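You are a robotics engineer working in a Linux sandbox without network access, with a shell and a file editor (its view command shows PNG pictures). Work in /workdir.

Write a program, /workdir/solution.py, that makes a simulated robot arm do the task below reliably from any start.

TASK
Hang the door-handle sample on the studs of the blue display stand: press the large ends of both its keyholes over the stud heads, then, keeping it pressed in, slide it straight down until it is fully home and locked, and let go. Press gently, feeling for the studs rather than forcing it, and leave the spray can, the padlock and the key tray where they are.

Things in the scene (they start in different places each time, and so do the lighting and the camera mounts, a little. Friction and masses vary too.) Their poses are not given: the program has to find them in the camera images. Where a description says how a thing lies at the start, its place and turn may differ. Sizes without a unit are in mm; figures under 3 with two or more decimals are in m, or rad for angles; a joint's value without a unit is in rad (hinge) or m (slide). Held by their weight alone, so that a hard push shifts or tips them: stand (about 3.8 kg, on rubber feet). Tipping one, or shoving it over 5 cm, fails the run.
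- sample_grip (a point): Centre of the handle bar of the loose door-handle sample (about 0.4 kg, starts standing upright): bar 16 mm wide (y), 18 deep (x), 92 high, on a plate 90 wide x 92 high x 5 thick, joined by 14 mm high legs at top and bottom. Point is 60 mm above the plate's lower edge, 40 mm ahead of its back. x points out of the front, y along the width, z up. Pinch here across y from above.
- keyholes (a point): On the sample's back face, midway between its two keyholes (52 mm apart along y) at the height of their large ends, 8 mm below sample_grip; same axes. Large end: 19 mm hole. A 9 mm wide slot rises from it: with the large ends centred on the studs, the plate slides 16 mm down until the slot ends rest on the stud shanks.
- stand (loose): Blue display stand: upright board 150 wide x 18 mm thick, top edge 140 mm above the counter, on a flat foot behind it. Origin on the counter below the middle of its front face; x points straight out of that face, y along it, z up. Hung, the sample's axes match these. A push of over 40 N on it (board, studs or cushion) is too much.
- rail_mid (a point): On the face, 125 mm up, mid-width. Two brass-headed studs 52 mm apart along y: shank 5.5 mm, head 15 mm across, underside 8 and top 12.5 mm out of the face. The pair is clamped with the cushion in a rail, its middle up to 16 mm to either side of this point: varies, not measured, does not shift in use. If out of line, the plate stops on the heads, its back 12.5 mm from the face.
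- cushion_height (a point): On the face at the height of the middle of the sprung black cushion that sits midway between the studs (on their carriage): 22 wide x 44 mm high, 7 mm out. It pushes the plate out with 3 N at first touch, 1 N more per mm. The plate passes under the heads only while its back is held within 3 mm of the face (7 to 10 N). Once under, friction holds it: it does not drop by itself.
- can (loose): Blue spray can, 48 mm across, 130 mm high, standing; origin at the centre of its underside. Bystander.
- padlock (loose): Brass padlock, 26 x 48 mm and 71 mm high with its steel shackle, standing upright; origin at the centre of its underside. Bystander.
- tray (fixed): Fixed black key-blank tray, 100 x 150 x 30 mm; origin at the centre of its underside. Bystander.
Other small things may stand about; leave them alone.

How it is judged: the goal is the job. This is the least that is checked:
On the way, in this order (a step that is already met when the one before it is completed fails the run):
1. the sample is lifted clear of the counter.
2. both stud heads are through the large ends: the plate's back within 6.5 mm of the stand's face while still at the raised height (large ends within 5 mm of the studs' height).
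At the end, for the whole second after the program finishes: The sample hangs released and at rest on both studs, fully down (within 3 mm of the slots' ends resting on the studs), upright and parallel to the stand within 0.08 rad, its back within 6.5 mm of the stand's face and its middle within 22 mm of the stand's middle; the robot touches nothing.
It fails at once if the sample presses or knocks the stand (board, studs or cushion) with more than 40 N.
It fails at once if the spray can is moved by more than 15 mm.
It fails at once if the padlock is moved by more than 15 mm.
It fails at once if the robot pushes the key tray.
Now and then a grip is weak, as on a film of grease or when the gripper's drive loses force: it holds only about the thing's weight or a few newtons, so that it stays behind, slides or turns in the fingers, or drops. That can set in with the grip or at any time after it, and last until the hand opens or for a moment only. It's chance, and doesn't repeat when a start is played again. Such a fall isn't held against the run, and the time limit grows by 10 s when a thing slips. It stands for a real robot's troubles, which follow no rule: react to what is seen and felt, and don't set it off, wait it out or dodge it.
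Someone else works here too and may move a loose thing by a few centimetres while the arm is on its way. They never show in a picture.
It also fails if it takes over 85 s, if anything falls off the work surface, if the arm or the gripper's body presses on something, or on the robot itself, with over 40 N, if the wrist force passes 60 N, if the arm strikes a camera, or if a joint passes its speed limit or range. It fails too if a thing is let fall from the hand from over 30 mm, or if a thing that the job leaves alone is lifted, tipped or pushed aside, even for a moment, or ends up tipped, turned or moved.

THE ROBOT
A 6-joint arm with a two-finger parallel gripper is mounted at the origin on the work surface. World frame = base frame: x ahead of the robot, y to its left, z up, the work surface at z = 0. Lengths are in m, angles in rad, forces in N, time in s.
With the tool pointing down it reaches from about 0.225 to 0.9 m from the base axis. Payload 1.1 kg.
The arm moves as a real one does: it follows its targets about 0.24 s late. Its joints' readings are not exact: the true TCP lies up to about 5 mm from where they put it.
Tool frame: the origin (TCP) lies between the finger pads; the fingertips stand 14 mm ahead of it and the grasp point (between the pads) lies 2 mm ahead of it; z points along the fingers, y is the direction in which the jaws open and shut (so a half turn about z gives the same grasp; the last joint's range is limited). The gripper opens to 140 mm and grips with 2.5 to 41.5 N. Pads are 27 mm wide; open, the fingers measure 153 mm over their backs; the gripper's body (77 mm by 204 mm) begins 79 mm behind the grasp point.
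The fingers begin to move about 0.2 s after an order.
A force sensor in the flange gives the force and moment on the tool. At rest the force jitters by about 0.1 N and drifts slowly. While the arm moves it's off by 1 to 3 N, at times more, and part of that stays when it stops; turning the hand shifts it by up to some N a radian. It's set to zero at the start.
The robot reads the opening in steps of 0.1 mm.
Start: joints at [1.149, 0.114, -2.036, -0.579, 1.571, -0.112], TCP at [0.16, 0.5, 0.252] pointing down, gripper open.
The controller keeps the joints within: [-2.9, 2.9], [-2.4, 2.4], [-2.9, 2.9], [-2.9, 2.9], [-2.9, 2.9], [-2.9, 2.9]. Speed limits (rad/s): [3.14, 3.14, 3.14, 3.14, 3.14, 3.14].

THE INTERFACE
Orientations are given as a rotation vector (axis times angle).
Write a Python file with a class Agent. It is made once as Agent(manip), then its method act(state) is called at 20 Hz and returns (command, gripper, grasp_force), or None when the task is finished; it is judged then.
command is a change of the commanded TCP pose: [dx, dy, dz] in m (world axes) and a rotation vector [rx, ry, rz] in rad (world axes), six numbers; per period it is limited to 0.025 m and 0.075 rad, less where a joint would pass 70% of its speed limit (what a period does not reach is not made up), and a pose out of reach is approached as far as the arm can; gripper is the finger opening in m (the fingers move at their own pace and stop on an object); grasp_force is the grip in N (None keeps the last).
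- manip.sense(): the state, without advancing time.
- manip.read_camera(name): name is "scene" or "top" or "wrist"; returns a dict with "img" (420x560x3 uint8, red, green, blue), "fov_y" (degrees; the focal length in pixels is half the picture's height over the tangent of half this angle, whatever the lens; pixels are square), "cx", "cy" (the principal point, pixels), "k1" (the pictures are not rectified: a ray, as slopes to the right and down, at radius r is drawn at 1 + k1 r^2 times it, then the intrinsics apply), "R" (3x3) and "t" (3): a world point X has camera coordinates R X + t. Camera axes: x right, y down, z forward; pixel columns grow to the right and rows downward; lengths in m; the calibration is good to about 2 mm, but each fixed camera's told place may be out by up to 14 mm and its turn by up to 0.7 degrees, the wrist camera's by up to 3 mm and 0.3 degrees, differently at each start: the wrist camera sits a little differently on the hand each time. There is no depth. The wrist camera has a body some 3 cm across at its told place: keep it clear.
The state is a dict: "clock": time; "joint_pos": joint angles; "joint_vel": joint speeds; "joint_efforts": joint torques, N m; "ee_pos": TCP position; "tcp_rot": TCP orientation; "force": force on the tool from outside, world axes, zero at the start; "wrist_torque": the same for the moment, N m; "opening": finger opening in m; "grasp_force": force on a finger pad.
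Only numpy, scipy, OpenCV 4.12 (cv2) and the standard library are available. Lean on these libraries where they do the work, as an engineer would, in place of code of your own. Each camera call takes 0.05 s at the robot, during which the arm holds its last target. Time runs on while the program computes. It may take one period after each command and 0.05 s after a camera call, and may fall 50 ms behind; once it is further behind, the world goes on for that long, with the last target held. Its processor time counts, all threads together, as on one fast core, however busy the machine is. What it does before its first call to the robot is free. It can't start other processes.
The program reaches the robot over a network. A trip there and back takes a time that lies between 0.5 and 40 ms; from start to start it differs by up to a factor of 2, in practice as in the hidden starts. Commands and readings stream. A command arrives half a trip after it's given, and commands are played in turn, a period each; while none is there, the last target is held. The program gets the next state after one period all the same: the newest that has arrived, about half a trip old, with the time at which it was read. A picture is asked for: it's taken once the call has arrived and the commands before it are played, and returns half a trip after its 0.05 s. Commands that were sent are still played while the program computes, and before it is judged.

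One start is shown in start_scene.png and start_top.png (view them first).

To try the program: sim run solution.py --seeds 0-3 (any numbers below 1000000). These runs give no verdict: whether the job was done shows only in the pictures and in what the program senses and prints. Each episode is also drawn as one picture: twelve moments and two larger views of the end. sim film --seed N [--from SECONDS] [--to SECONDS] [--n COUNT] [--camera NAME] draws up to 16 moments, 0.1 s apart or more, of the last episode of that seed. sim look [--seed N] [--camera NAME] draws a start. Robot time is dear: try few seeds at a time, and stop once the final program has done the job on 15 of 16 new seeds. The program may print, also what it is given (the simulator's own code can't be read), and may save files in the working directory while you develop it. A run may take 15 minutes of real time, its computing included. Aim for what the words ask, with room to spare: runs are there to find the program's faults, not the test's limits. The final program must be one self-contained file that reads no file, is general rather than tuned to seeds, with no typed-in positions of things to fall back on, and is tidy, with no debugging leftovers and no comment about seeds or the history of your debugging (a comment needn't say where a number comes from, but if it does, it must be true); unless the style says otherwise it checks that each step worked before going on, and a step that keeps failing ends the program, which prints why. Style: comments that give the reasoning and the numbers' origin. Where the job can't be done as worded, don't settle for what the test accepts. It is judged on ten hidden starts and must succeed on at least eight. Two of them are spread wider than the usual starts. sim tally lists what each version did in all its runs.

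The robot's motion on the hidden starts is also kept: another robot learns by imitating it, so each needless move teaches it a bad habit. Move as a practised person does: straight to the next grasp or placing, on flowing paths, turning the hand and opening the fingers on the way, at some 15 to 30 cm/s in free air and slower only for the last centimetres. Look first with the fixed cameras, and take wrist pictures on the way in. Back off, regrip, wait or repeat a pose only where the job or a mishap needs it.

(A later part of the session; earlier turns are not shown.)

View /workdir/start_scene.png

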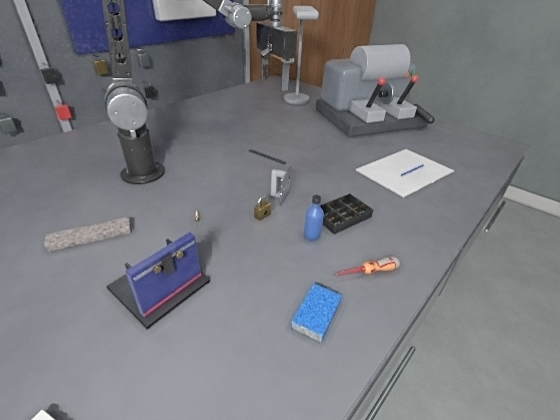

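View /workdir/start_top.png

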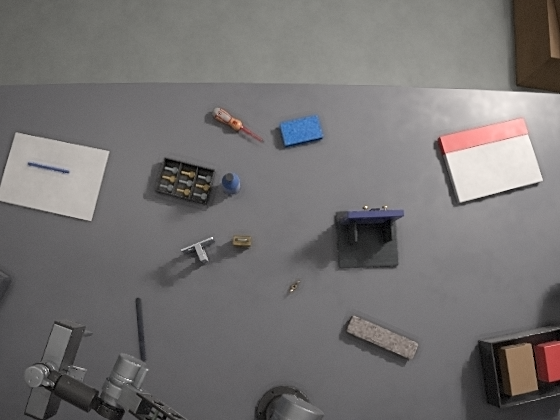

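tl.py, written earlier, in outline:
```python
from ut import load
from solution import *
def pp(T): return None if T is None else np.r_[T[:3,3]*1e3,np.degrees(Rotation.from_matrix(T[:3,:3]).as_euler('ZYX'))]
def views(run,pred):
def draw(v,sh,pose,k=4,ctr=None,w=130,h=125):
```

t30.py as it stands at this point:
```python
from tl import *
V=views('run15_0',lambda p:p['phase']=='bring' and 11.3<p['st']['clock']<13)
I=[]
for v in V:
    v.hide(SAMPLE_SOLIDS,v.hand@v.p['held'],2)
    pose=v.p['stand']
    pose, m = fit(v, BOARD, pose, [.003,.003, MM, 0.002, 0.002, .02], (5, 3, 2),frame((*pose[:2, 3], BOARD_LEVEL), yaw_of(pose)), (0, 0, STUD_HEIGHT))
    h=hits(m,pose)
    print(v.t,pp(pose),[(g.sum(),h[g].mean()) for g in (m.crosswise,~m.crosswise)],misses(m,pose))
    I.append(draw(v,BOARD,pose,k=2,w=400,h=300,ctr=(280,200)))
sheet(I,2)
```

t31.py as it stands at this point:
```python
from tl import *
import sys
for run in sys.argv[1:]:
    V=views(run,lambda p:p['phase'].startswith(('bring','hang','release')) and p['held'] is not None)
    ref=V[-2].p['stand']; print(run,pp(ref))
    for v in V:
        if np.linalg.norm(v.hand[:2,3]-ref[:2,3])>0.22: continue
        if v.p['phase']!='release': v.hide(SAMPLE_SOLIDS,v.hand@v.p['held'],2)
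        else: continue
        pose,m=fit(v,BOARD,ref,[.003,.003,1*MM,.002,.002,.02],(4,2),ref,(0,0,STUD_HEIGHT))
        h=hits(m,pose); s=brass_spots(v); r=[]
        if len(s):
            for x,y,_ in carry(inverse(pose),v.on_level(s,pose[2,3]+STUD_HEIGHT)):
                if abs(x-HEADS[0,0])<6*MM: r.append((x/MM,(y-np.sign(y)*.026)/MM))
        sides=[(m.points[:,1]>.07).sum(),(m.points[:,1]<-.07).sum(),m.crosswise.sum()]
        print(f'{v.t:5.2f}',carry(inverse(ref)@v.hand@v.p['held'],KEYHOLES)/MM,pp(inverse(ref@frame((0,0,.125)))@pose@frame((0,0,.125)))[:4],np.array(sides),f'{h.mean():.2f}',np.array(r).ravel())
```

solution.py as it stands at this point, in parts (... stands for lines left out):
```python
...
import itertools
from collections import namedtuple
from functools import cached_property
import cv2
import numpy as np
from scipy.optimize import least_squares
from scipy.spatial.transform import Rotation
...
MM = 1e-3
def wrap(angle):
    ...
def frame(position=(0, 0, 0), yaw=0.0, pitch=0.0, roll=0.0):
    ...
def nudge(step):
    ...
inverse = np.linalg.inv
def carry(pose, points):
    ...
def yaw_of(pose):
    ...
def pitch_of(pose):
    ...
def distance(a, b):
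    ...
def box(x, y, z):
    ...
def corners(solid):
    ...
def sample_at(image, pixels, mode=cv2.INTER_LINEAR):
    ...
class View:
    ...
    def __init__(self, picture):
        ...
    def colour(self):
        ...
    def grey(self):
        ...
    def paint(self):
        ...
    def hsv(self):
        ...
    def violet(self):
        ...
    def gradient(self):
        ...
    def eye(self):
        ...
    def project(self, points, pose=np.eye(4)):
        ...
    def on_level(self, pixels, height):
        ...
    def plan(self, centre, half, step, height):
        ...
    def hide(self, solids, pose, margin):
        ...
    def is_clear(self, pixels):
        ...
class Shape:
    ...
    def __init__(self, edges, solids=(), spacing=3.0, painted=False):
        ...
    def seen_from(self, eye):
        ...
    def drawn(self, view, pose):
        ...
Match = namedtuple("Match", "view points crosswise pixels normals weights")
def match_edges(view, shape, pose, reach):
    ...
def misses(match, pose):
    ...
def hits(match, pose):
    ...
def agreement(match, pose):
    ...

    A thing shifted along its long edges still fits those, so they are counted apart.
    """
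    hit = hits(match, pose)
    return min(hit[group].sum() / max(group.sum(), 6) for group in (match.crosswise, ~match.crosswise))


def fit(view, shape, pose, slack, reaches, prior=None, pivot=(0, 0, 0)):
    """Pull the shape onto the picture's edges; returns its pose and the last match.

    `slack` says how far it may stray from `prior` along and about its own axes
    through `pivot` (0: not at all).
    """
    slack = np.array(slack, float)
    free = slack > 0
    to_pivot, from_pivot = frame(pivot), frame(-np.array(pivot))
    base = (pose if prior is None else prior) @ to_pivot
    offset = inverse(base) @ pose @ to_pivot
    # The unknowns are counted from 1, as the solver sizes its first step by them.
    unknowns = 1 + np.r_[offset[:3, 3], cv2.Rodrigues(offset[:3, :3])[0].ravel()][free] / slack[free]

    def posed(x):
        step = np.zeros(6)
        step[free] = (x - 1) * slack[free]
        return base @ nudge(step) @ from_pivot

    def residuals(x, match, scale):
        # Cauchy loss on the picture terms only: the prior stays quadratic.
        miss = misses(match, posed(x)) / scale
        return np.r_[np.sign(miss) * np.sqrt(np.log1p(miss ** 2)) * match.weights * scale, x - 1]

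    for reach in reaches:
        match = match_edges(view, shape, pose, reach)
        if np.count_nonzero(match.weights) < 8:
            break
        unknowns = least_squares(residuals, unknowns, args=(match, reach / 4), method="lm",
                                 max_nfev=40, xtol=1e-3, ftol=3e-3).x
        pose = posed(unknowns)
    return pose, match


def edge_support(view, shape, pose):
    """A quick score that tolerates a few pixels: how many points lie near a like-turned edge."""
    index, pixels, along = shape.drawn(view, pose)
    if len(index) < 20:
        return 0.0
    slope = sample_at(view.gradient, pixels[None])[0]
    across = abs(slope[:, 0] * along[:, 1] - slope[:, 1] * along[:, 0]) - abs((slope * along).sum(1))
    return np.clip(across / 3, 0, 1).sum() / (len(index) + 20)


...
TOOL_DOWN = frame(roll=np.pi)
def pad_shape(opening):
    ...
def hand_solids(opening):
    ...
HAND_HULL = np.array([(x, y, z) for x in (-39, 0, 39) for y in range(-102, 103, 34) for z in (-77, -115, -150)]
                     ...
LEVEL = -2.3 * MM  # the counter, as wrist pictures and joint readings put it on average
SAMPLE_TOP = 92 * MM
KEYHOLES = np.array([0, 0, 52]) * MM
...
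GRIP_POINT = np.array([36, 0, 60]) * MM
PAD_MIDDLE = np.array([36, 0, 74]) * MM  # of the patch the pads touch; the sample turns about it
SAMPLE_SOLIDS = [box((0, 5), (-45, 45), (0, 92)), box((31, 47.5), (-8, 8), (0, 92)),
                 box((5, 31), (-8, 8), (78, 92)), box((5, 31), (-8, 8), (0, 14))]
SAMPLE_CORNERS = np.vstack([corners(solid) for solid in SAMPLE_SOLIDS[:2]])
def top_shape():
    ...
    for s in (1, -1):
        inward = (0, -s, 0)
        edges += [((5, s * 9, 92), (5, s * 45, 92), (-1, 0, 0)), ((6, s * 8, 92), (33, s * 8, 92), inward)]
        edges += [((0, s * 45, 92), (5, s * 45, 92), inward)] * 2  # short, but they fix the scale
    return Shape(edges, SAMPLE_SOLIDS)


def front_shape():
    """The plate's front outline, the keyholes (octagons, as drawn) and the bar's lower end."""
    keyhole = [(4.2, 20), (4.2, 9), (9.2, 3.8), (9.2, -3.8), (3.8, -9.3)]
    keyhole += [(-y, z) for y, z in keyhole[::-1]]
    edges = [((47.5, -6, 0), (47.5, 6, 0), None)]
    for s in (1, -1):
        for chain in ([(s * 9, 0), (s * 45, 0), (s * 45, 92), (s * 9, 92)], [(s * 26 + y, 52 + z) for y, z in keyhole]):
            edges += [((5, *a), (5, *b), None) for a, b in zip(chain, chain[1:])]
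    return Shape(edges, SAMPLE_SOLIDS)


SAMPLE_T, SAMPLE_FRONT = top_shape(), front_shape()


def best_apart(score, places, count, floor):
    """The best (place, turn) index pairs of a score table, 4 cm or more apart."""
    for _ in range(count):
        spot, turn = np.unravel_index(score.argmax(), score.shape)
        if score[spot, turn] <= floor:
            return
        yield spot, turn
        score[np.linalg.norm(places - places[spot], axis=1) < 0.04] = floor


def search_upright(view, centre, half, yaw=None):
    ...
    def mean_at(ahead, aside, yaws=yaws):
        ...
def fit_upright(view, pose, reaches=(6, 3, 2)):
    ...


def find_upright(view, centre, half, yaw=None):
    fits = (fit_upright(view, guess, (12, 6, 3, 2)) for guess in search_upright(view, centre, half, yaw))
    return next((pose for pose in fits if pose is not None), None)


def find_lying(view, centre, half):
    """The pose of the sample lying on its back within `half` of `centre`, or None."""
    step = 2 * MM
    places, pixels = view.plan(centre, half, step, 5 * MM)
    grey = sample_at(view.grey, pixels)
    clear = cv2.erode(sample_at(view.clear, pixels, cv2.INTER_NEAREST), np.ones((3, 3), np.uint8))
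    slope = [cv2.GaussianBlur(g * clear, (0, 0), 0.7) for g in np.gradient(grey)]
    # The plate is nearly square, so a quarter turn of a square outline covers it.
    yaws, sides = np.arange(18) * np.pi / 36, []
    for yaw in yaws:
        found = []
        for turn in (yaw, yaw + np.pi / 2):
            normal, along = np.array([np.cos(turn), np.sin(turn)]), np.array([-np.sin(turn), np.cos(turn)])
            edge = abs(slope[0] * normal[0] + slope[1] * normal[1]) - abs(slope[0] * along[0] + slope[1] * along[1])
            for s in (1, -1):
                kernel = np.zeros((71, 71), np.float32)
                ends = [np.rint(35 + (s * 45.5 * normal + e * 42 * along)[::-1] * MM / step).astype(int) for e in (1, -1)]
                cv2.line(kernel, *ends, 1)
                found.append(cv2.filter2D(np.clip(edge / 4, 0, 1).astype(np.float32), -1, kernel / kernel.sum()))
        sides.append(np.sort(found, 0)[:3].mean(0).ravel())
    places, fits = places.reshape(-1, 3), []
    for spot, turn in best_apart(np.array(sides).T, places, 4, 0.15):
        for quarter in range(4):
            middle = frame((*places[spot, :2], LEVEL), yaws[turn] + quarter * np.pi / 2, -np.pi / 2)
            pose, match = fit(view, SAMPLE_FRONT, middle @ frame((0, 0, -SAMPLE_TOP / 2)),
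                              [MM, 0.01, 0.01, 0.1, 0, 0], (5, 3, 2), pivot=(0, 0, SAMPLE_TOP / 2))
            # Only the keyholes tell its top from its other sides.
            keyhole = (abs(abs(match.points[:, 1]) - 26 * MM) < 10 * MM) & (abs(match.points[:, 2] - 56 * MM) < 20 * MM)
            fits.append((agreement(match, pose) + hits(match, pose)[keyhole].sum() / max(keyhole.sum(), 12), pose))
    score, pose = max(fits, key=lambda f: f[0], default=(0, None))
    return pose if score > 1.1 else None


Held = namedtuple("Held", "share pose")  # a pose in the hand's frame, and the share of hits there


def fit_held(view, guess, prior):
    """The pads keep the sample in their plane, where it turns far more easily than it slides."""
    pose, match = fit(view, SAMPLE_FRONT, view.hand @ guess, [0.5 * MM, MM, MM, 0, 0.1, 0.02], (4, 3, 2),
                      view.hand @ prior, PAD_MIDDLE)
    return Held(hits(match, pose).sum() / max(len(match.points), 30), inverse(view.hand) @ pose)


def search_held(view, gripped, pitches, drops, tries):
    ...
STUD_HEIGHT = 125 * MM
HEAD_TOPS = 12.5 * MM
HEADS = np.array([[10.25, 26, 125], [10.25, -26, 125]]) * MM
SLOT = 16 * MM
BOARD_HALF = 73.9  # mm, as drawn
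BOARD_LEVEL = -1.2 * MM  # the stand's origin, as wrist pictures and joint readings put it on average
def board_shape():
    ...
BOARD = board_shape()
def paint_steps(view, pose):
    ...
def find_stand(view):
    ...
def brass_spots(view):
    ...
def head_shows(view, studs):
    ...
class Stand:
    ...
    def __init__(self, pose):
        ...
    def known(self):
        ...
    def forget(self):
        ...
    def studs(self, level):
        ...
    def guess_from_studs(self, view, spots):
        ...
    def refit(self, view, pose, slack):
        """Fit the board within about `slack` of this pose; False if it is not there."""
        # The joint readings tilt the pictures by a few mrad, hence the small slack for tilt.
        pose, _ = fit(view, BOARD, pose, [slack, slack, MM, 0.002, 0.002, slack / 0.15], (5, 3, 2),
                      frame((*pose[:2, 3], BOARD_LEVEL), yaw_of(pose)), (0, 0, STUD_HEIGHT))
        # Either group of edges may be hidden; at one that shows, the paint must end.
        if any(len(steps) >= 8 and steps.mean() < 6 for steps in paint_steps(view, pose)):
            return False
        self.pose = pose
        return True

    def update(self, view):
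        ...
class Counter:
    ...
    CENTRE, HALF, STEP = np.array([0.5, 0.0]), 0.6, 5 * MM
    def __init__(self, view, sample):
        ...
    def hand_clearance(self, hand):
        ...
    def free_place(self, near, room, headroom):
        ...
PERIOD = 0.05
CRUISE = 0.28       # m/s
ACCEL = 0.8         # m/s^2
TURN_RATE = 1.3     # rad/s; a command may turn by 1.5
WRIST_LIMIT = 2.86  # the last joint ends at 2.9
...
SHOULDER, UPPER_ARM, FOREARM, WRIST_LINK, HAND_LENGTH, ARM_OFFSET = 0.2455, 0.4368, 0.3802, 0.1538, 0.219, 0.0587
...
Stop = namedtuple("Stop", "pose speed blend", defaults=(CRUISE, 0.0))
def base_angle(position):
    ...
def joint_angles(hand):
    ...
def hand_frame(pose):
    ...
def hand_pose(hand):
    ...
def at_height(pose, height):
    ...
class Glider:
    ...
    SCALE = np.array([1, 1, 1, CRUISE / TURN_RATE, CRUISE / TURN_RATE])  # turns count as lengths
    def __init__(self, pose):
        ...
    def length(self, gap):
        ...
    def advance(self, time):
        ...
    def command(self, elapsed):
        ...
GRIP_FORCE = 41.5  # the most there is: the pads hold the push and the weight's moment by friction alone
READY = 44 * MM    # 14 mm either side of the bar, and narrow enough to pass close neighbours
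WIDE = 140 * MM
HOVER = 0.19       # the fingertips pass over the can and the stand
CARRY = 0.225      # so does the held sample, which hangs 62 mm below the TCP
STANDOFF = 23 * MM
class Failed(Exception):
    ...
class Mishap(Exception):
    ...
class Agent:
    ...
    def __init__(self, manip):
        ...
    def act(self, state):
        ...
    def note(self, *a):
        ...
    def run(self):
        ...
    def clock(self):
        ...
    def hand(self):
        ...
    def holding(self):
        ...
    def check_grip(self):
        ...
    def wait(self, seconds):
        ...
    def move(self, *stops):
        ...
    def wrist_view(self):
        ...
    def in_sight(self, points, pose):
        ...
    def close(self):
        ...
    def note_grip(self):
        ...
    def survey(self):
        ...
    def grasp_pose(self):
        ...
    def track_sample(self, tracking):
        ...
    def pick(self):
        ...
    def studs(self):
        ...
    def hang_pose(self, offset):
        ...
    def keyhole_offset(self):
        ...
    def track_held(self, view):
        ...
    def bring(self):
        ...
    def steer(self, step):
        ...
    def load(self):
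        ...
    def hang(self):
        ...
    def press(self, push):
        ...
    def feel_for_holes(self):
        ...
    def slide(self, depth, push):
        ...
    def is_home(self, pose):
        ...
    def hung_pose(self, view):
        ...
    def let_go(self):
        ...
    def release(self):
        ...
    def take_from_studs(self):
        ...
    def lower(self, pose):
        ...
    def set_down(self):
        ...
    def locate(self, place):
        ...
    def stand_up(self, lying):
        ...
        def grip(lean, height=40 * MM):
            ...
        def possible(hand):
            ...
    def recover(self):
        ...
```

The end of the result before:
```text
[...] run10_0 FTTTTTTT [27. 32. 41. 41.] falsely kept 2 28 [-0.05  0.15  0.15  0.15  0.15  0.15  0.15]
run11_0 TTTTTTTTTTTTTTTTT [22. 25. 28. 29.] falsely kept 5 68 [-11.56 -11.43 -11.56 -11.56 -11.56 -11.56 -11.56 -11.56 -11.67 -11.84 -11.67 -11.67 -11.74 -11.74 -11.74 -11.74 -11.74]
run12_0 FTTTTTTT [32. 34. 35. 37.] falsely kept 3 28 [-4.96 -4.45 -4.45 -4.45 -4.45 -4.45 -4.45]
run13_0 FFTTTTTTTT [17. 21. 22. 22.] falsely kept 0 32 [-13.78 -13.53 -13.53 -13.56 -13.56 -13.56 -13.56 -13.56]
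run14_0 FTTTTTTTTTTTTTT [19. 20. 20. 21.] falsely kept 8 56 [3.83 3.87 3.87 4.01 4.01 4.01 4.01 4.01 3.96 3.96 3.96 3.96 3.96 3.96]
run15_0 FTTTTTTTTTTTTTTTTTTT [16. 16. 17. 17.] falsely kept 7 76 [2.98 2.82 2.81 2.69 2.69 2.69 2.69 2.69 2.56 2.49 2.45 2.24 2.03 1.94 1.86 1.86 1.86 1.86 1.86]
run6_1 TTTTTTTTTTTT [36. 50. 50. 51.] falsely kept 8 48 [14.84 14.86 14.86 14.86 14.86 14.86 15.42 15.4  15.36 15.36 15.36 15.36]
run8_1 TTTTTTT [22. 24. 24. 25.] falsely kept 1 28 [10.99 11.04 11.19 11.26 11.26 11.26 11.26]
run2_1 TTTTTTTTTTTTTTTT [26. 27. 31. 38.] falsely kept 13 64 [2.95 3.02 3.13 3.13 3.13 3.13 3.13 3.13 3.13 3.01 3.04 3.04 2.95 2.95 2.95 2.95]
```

```bash
cd /workdir && sed -i 's/steps.mean() < 6 for/steps.mean() < 10 for/' solution.py && sed -i "s/ref=V\[-2\].p\['stand'\]/ref=V[-1].p['stand']/; s/,(4,2),ref/,(5,3,2),ref/" t31.py && python3 t31.py run15_0 run13_0 2>/dev/null; cat > t30.py <<'E'
from tl import *
V=views('run15_0',lambda p:p['phase']=='bring' and (10.5<p['st']['clock']<11.3 or 13.8<p['st']['clock']<15))
I=[]
for v in V[:8]:
    v.hide(SAMPLE_SOLIDS,v.hand@v.p['held'],2)
    pose=V[-1].p['stand']
    pose, m = fit(v, BOARD, pose, [.003,.003, MM, 0.002, 0.002, .02], (5, 3, 2),frame((*pose[:2, 3], BOARD_LEVEL), yaw_of(pose)), (0, 0, STUD_HEIGHT))
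    I.append(draw(v,BOARD,pose,k=3,w=240,h=120))
sheet(I,2)
E
python3 t30.py
```

View /workdir/m1.png

```text
run15_0 [ 499.86 -108.93   -1.12  -17.84    0.      0.  ]
 9.64 [ 54.35 162.76 227.23] [ 0.  0.  0. -0.] [0 0 0] nan []
10.11 [ 40.73 138.37 220.82] [-3.05  0.02  0.11 -0.31] [0 0 8] 0.75 []
10.38 [ 37.67 127.68 217.23] [-1.63  1.8  -0.06 -0.89] [ 0 12 20] 0.97 [10.31 -0.93]
10.64 [ 37.55 121.67 214.42] [-0.64 -1.17  0.39 -0.91] [ 0 20 42] 0.98 [10.7   2.88 10.5   2.51]
10.91 [ 39.23 137.64 214.45] [ 0.43 -0.15  0.58 -0.28] [ 0 20 46] 0.97 [10.78  2.11 10.58  2.56]
11.18 [ 39.47 144.16 214.08] [ 0.31 -2.3   0.71 -0.34] [ 0 18 46] 1.00 [10.86  2.43 10.76  2.7 ]
11.44 [ 37.17 103.62 213.03] [ 0.15 -2.16  0.54 -0.33] [ 0 20 36] 0.96 [10.33  0.26 10.38  0.67]
11.91 [ 30.8    6.6  202.75] [-0.11 -2.19  0.1  -0.41] [20 20  6] 0.96 []
12.38 [ 23.21  -6.52 149.89] [0.29 0.54 0.26 0.29] [16 16  9] 1.00 []
12.79 [ 24.92  -1.26 189.46] [0.23 1.   0.34 0.64] [19 19  8] 0.91 []
13.06 [ 27.15  23.64 221.24] [-0.16  1.75  0.17 -0.44] [ 9 20  7] 0.94 []
13.32 [ 28.96  84.11 223.2 ] [ 0.13  2.81  0.27 -0.39] [ 0 20 27] 0.96 [10.32  0.92]
13.59 [ 29.96 134.18 216.89] [ 0.12  0.27  0.08 -0.17] [ 0 20 46] 0.98 [10.61  1.62]
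13.86 [ 30.82 149.6  215.2 ] [ 0.18 -0.72  0.8  -0.26] [ 0 17 46] 0.97 [10.84  2.86 11.07  2.39]
14.12 [ 31.62 171.21 215.12] [ 0.22  0.42  0.75 -0.15] [17 13 45] 1.00 [10.56  2.05 10.94  1.85]
14.39 [ 31.07 180.83 214.17] [ 0.31 -1.26  0.43 -0.29] [17 10 43] 1.00 [10.56  1.52 11.06  1.72]
14.66 [ 31.13 142.8  213.16] [ 0.08 -3.02  0.54 -0.4 ] [ 0 20 46] 0.97 [10.61  1.49 10.75  1.16]
14.92 [ 31.44  87.75 212.15] [-0.1  -2.06  0.46 -0.2 ] [ 0 20 30] 0.96 [10.41  0.39]
15.38 [ 29.75  -1.54 194.71] [-0.43 -1.76  0.22 -0.26] [19 19  7] 1.00 []
15.83 [ 22.87  -3.57 132.26] [0.55 0.46 0.12 0.34] [12 13  2] 1.00 []
15.99 [ 22.93  -1.18 126.94] [0.44 0.31 0.12 0.4 ] [11 12  1] 1.00 []
17.65 [  3.07   2.09 124.35] [-0.51  0.27  0.56  0.32] [17 17 10] 0.86 []
run13_0 [ 509.33 -135.3    -1.22   -9.47    0.     -0.  ]
27.65 [-47.84 217.18 232.49] [-1.25 -1.43  0.34  0.02] [17  4 37] 0.95 []
27.92 [  3.27 167.76 220.77] [-0.07 -0.01  0.57  0.  ] [17 11 43] 0.97 [ 10.49 -13.62]
28.18 [ 36.83 137.31 214.12] [0.52 0.36 0.38 0.06] [ 0 20 46] 0.98 [ 10.62 -13.94]
28.45 [ 48.2  143.21 213.6 ] [ 1.    0.48  0.14 -0.06] [ 0 20 26] 0.98 [  9.58 -13.6    9.95 -14.01]
28.72 [ 46.91 160.45 214.75] [ 0.65  0.02  0.31 -0.06] [ 0 15 30] 0.98 [ 10.1  -12.78  10.52 -13.27]
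28.98 [ 45.16 139.55 214.  ] [ 0.83  0.57  0.41 -0.06] [ 0 20 32] 0.98 [ 10.02 -13.25  10.34 -14.2 ]
29.24 [ 40.72  87.23 212.9 ] [ 0.81  0.58  0.41 -0.  ] [ 0 20 26] 1.00 [  9.85 -13.69]
29.70 [ 31.64  -9.91 203.6 ] [ 0.29 -0.35  0.04  0.02] [20  0 11] 1.00 []
30.16 [ 23.76 -19.03 139.37] [-0.27  0.16  0.02  0.02] [17  0 12] 1.00 []
30.32 [ 23.27 -15.06 128.35] [ 0.02  0.05  0.   -0.  ] [16  0  4] 1.00 []
31.98 [  1.53 -14.1  124.66] [-0.6  -0.05 -0.1  -0.23] [18 17 11] 1.00 []
```

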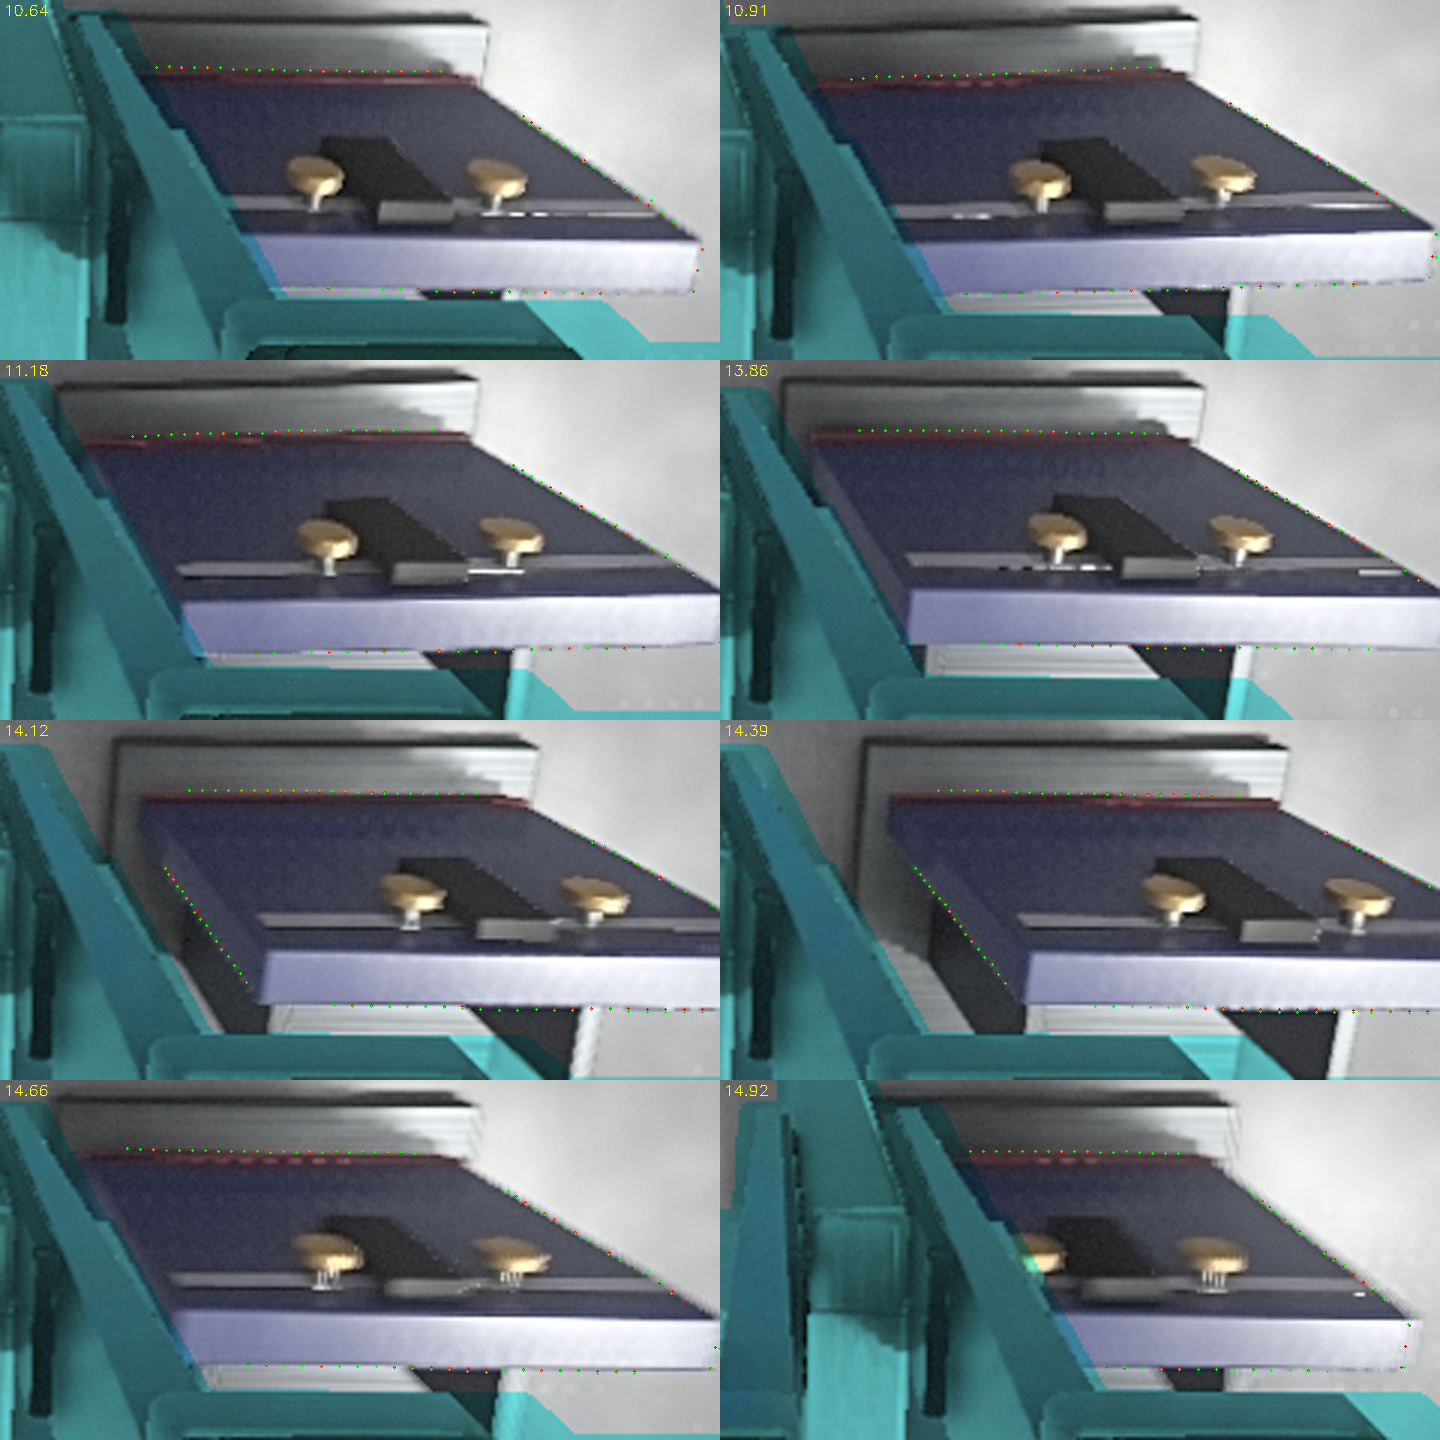

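```bash
cd /workdir && python3 - <<'E'
s=open('solution.py').read()
def rep(a,b,n=1):
    global s
    assert s.count(a)==n,(a,s.count(a)); s=s.replace(a,b)
rep('pivot=(0, 0, 0)):','pivot=np.eye(4)):')
rep('''along and about its own axes
    through `pivot` (0: not at all).''','''along and about the axes of
    `pivot`, a frame fixed to the shape (0: not at all).''')
rep('''    to_pivot, from_pivot = frame(pivot), frame(-np.array(pivot))
    base = (pose if prior is None else prior) @ to_pivot
    offset = inverse(base) @ pose @ to_pivot
''','''    base, from_pivot = (pose if prior is None else prior) @ pivot, inverse(pivot)
    offset = inverse(base) @ pose @ pivot
''')
rep('view.hand @ prior, PAD_MIDDLE)','view.hand @ prior, frame(PAD_MIDDLE))')
rep('yaw_of(pose)), (0, 0, STUD_HEIGHT))','yaw_of(pose)), frame((0, 0, STUD_HEIGHT)))')
rep('''def edge_support(''','''def distinctness(view, shape, pose):
    """The share of hits, less the share that the shape gets by chance a few mm away, as on a rough texture."""
    def share(shifted):
        return hits(match_edges(view, shape, shifted, 2), shifted).sum() / len(shape.points)

    asides = [frame((5 * MM * np.cos(turn), 5 * MM * np.sin(turn), 0)) @ pose for turn in yaw_of(pose) + np.pi / 4 + np.arange(4) * np.pi / 2]
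    return share(pose) - np.mean([share(aside) for aside in asides])


def edge_support(''')
a=s.index('def front_shape'); b=s.index('def best_apart')
s=s[:a]+'''def face_shape(x, bar):
    """The outline and the keyholes (octagons, as drawn) of the plate's face at `x`, and some edges of the bar."""
    keyhole = [(4.2, 20), (4.2, 9), (9.2, 3.8), (9.2, -3.8), (3.8, -9.3)]
    keyhole += [(-y, z) for y, z in keyhole[::-1]]
    edges = [(start, end, None) for start, end in bar]
    for s in (1, -1):
        for chain in ([(s * 9, 0), (s * 45, 0), (s * 45, 92), (s * 9, 92)], [(s * 26 + y, 52 + z) for y, z in keyhole]):
            edges += [((x, *a), (x, *b), None) for a, b in zip(chain, chain[1:])]
    return Shape(edges, SAMPLE_SOLIDS)


def resting(up):
    """The sample's pose on the counter when `up`, in its own axes, is vertical; its middle is over the origin."""
    pose = nudge(np.r_[0, 0, 0, Rotation.align_vectors([0, 0, 1], up)[0].as_rotvec()])
    pose[:3, 3] = *-carry(pose, (0, 0, SAMPLE_TOP / 2))[:2], LEVEL - carry(pose, SAMPLE_CORNERS)[:, 2].min()
    return pose


SAMPLE_T = top_shape()
SAMPLE_FRONT, SAMPLE_BACK = face_shape(5, [((47.5, -6, 0), (47.5, 6, 0))]), face_shape(0, [])
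# After a fall it lies on its back, or back upwards on the bar and one of the
# plate's side edges, which are 42.5 mm apart in x and 37 mm in y.
FALLEN = [(SAMPLE_FRONT, resting((1, 0, 0)))] + [(SAMPLE_BACK, resting((-37, s * 42.5, 0))) for s in (1, -1)]


'''+s[b:]
a=s.index('def find_lying'); b=s.index('Held = namedtuple')
s=s[:a]+'''def find_fallen(view, centre, half):
    """The pose of the fallen sample within `half` of `centre`, or None."""
    edges = cv2.Canny(view.grey.astype(np.uint8), 10, 25, L2gradient=True) & cv2.erode(view.clear * 255, None)
    near = np.exp(-(cv2.distanceTransform(~edges, cv2.DIST_L2, 3) / 3) ** 2)
    near -= cv2.GaussianBlur(near, (0, 0), 8)  # a rough texture has edges everywhere, and so cancels
    # The picture is laid on level planes 6 mm apart, where moving the sample is a plain shift.
    step, rim = 3 * MM, 24
    plans = [view.plan(centre, half + rim * step, step, LEVEL + 2 * step * layer) for layer in range(14)]
    layers = [sample_at(near, pixels) for _, pixels in plans]
    places = plans[0][0][rim:-rim, rim:-rim] * [1, 1, 0]
    size = len(places)
    options = list(itertools.product(FALLEN, np.arange(72) * np.pi / 36))
    scores = []
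    for (shape, rest), yaw in options:
        points = carry(frame(yaw=yaw) @ rest, shape.points[::2]) - [0, 0, LEVEL]
        cells = np.rint(points / [step, step, 2 * step] + [rim, rim, 0]).astype(int)
        scores.append(sum(layers[k][i:i + size, j:j + size] for i, j, k in cells).ravel() / len(cells))
    scores, places, fits = np.array(scores).T, places.reshape(-1, 3), []
    for spot, _ in best_apart(scores.copy(), places, 3, 0.1):
        # Only the keyholes tell the near-square plate's turns apart, so each of the better options is fitted.
        around = np.flatnonzero(np.linalg.norm(places - places[spot], axis=1) < 0.03)
        for option in np.argsort(-scores[around].max(0))[:10]:
            (shape, rest), yaw = options[option]
            guess = frame(places[around[scores[around, option].argmax()]], yaw) @ rest
            pose, _ = fit(view, shape, guess, [0.01, 0.01, 2 * MM, 0.03, 0.03, 0.1], (5, 3, 2), pivot=inverse(rest))
            fits.append((distinctness(view, shape, pose), pose))
    score, pose = max(fits, key=lambda f: f[0], default=(0, None))
    return (score, pose, sorted(f[0] for f in fits)[::-1], scores.max())


'''+s[b:]
open('solution.py','w').write(s)
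E
cat > t35.py <<'E'
from tl import *
import time
I=[]
for run in 'run5_1 run11_1 run13_0 run14_0 run15_0 run16_0'.split():
    for v in views(run,lambda p:p['phase'].endswith('locate')):
        t=time.process_time(); sc,pose,al,mx=find_fallen(v,v.hand[:2,3],.25); t=time.process_time()-t
        u=find_upright(v,v.hand[:2,3],.2)
        print(run,round(v.t,1),f'{t:.2f}s',round(float(mx),2),pp(pose),np.array(al[:12]),'UP',None if u is None else round(distinctness(v,SAMPLE_T,u),2))
        if pose is not None:
            im=draw(v,SAMPLE_FRONT if pose[2,0]>0 else SAMPLE_BACK,pose,k=2,w=150,h=150); cv2.putText(im,f'{sc:.2f}',(3,35),0,.6,(0,255,255)); I.append(im)
sheet(I,6)
E
python3 t35.py 2>&1 | grep -v -i gimbal
```

View /workdir/m1.png

```text
run5_1 12.2 2.43s 0.24 [835.33  66.01  34.67 102.64  39.68 -89.66] [0.48 0.48 0.48 0.44 0.43 0.42 0.41 0.34 0.3  0.28 0.26 0.26] UP None
run5_1 22.7 2.41s 0.2 [495.13 324.33  38.96  23.95  39.91  96.35] [0.31 0.21 0.2  0.2  0.19 0.18 0.17 0.16 0.15 0.15 0.15 0.13] UP 0.64
run5_1 34.0 2.52s 0.21 [ 435.83 -120.37   35.1    -8.48   30.64   91.22] [0.64 0.63 0.36 0.35 0.34 0.33 0.24 0.23 0.22 0.21 0.19 0.19] UP 0.47
run5_1 42.8 2.34s 0.21 [ 227.35 -506.64   34.74    8.86   39.83   89.78] [0.25 0.23 0.19 0.18 0.18 0.16 0.15 0.14 0.13 0.13 0.13 0.13] UP 0.52
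run5_1 56.7 2.29s 0.21 [ 428.38 -115.1    35.21   -9.29   31.02   91.14] [0.51 0.5  0.47 0.32 0.32 0.32 0.3  0.29 0.28 0.2  0.2  0.2 ] UP 0.54
run5_1 67.0 2.27s 0.21 [ 256.86 -648.86   34.61   26.06   41.69   89.55] [0.17 0.17 0.17 0.17 0.17 0.16 0.16 0.16 0.15 0.14 0.14 0.13] UP 0.43
run11_1 11.7 2.44s 0.34 [ 444.13  101.56   32.76 -153.13   40.61   88.74] [0.33 0.28 0.27 0.27 0.27 0.27 0.24 0.24 0.21 0.19 0.17 0.17] UP None
run11_1 23.4 2.06s 0.32 [ 464.81  526.69   35.3  -101.21   41.52  -90.51] [0.2  0.2  0.15 0.14 0.12 0.11 0.11 0.11 0.1  0.08 0.07 0.07] UP 0.51
run13_0 9.9 2.56s 0.29 [ 464.15  125.65   -3.59 -174.47  -89.52   86.55] [0.32 0.32 0.32 0.3  0.24 0.21 0.19 0.19 0.18 0.16 0.15 0.14] UP None
run13_0 21.8 1.96s 0.3 [ 603.58  367.02   35.34 -150.09   35.89  -90.82] [0.58 0.57 0.56 0.55 0.54 0.5  0.31 0.27 0.26 0.23 0.2  0.18] UP 0.56
run14_0 13.8 2.28s 0.24 [ 537.34 -306.51   -1.22   19.88  -87.98  -94.69] [0.35 0.31 0.28 0.25 0.25 0.25 0.25 0.24 0.24 0.24 0.24 0.21] UP 0.6
run14_0 31.6 2.25s 0.22 [ 512.74 -287.33   35.59   15.99   40.47  -90.93] [0.17 0.16 0.16 0.12 0.11 0.11 0.11 0.1  0.09 0.09 0.09 0.09] UP 0.57
run15_0 5.9 2.27s 0.21 [797.11 -73.04  -4.9  -17.58 -87.06 -57.85] [0.38 0.24 0.23 0.15 0.13 0.13 0.13 0.12 0.12 0.11 0.1  0.09] UP 0.47
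run15_0 20.8 2.10s 0.35 [572.57 -78.02  34.34 -85.27  40.83 -90.89] [0.52 0.51 0.5  0.45 0.43 0.4  0.4  0.39 0.35 0.35 0.32 0.3 ] UP None
run15_0 22.1 2.33s 0.29 [571.7  -78.07  34.93 -84.91  40.69 -90.24] [0.41 0.41 0.39 0.32 0.26 0.25 0.23 0.23 0.22 0.21 0.2  0.18] UP 0.12
run15_0 25.9 2.08s 0.28 [ 458.62    4.94   35.26 -107.89   39.4   -90.58] [0.33 0.32 0.32 0.31 0.27 0.27 0.26 0.26 0.26 0.25 0.25 0.24] UP None
run15_0 27.2 2.21s 0.2 [ 544.73  -27.35   35.44 -108.68   37.75   90.97] [0.31 0.28 0.24 0.23 0.21 0.2  0.2  0.2  0.18 0.17 0.16 0.16] UP None
run15_0 32.7 2.36s 0.26 [ 143.92 -546.53   33.89   90.85   37.88  -88.66] [0.14 0.12 0.11 0.1  0.09 0.09 0.09 0.08 0.08 0.07 0.07 0.07] UP None
run15_0 34.0 2.32s 0.2 [ 217.2  -232.75   35.99  155.49   41.99  -91.98] [0.32 0.3  0.28 0.24 0.24 0.23 0.23 0.23 0.15 0.12 0.1  0.1 ] UP None
run15_0 35.5 2.21s 0.22 [ 467.64  -28.06   33.86 -109.12   34.59   89.14] [0.52 0.41 0.37 0.35 0.32 0.3  0.27 0.2  0.17 0.17 0.17 0.15] UP None
run15_0 37.4 2.36s 0.2 [ 126.59 -544.96   34.5   159.82   42.04  -90.2 ] [0.22 0.22 0.21 0.2  0.18 0.18 0.18 0.18 0.18 0.17 0.17 0.16] UP None
run16_0 6.5 2.32s 0.26 [ 465.29 -128.14   34.4    -4.85   33.98  -89.79] [0.55 0.47 0.44 0.43 0.42 0.42 0.42 0.4  0.39 0.39 0.39 0.39] UP None
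run16_0 11.7 2.14s 0.28 [705.11 130.8   34.25 -45.06  34.55  89.55] [0.36 0.33 0.33 0.29 0.29 0.28 0.24 0.24 0.23 0.23 0.22 0.21] UP None
run16_0 17.0 2.17s 0.28 [ 639.07 -216.16   35.28   12.1    36.7   -90.6 ] [0.38 0.37 0.32 0.31 0.27 0.25 0.21 0.21 0.2  0.19 0.18 0.18] UP None
run16_0 22.2 2.29s 0.31 [728.63   5.56  35.8  103.68  37.52  91.58] [0.51 0.51 0.51 0.42 0.28 0.26 0.22 0.21 0.2  0.18 0.17 0.16] UP None
run16_0 27.3 2.10s 0.2 [663.85 203.42  36.06  84.57  41.96  90.25] [0.21 0.18 0.17 0.16 0.15 0.13 0.13 0.12 0.11 0.1  0.09 0.09] UP None
```

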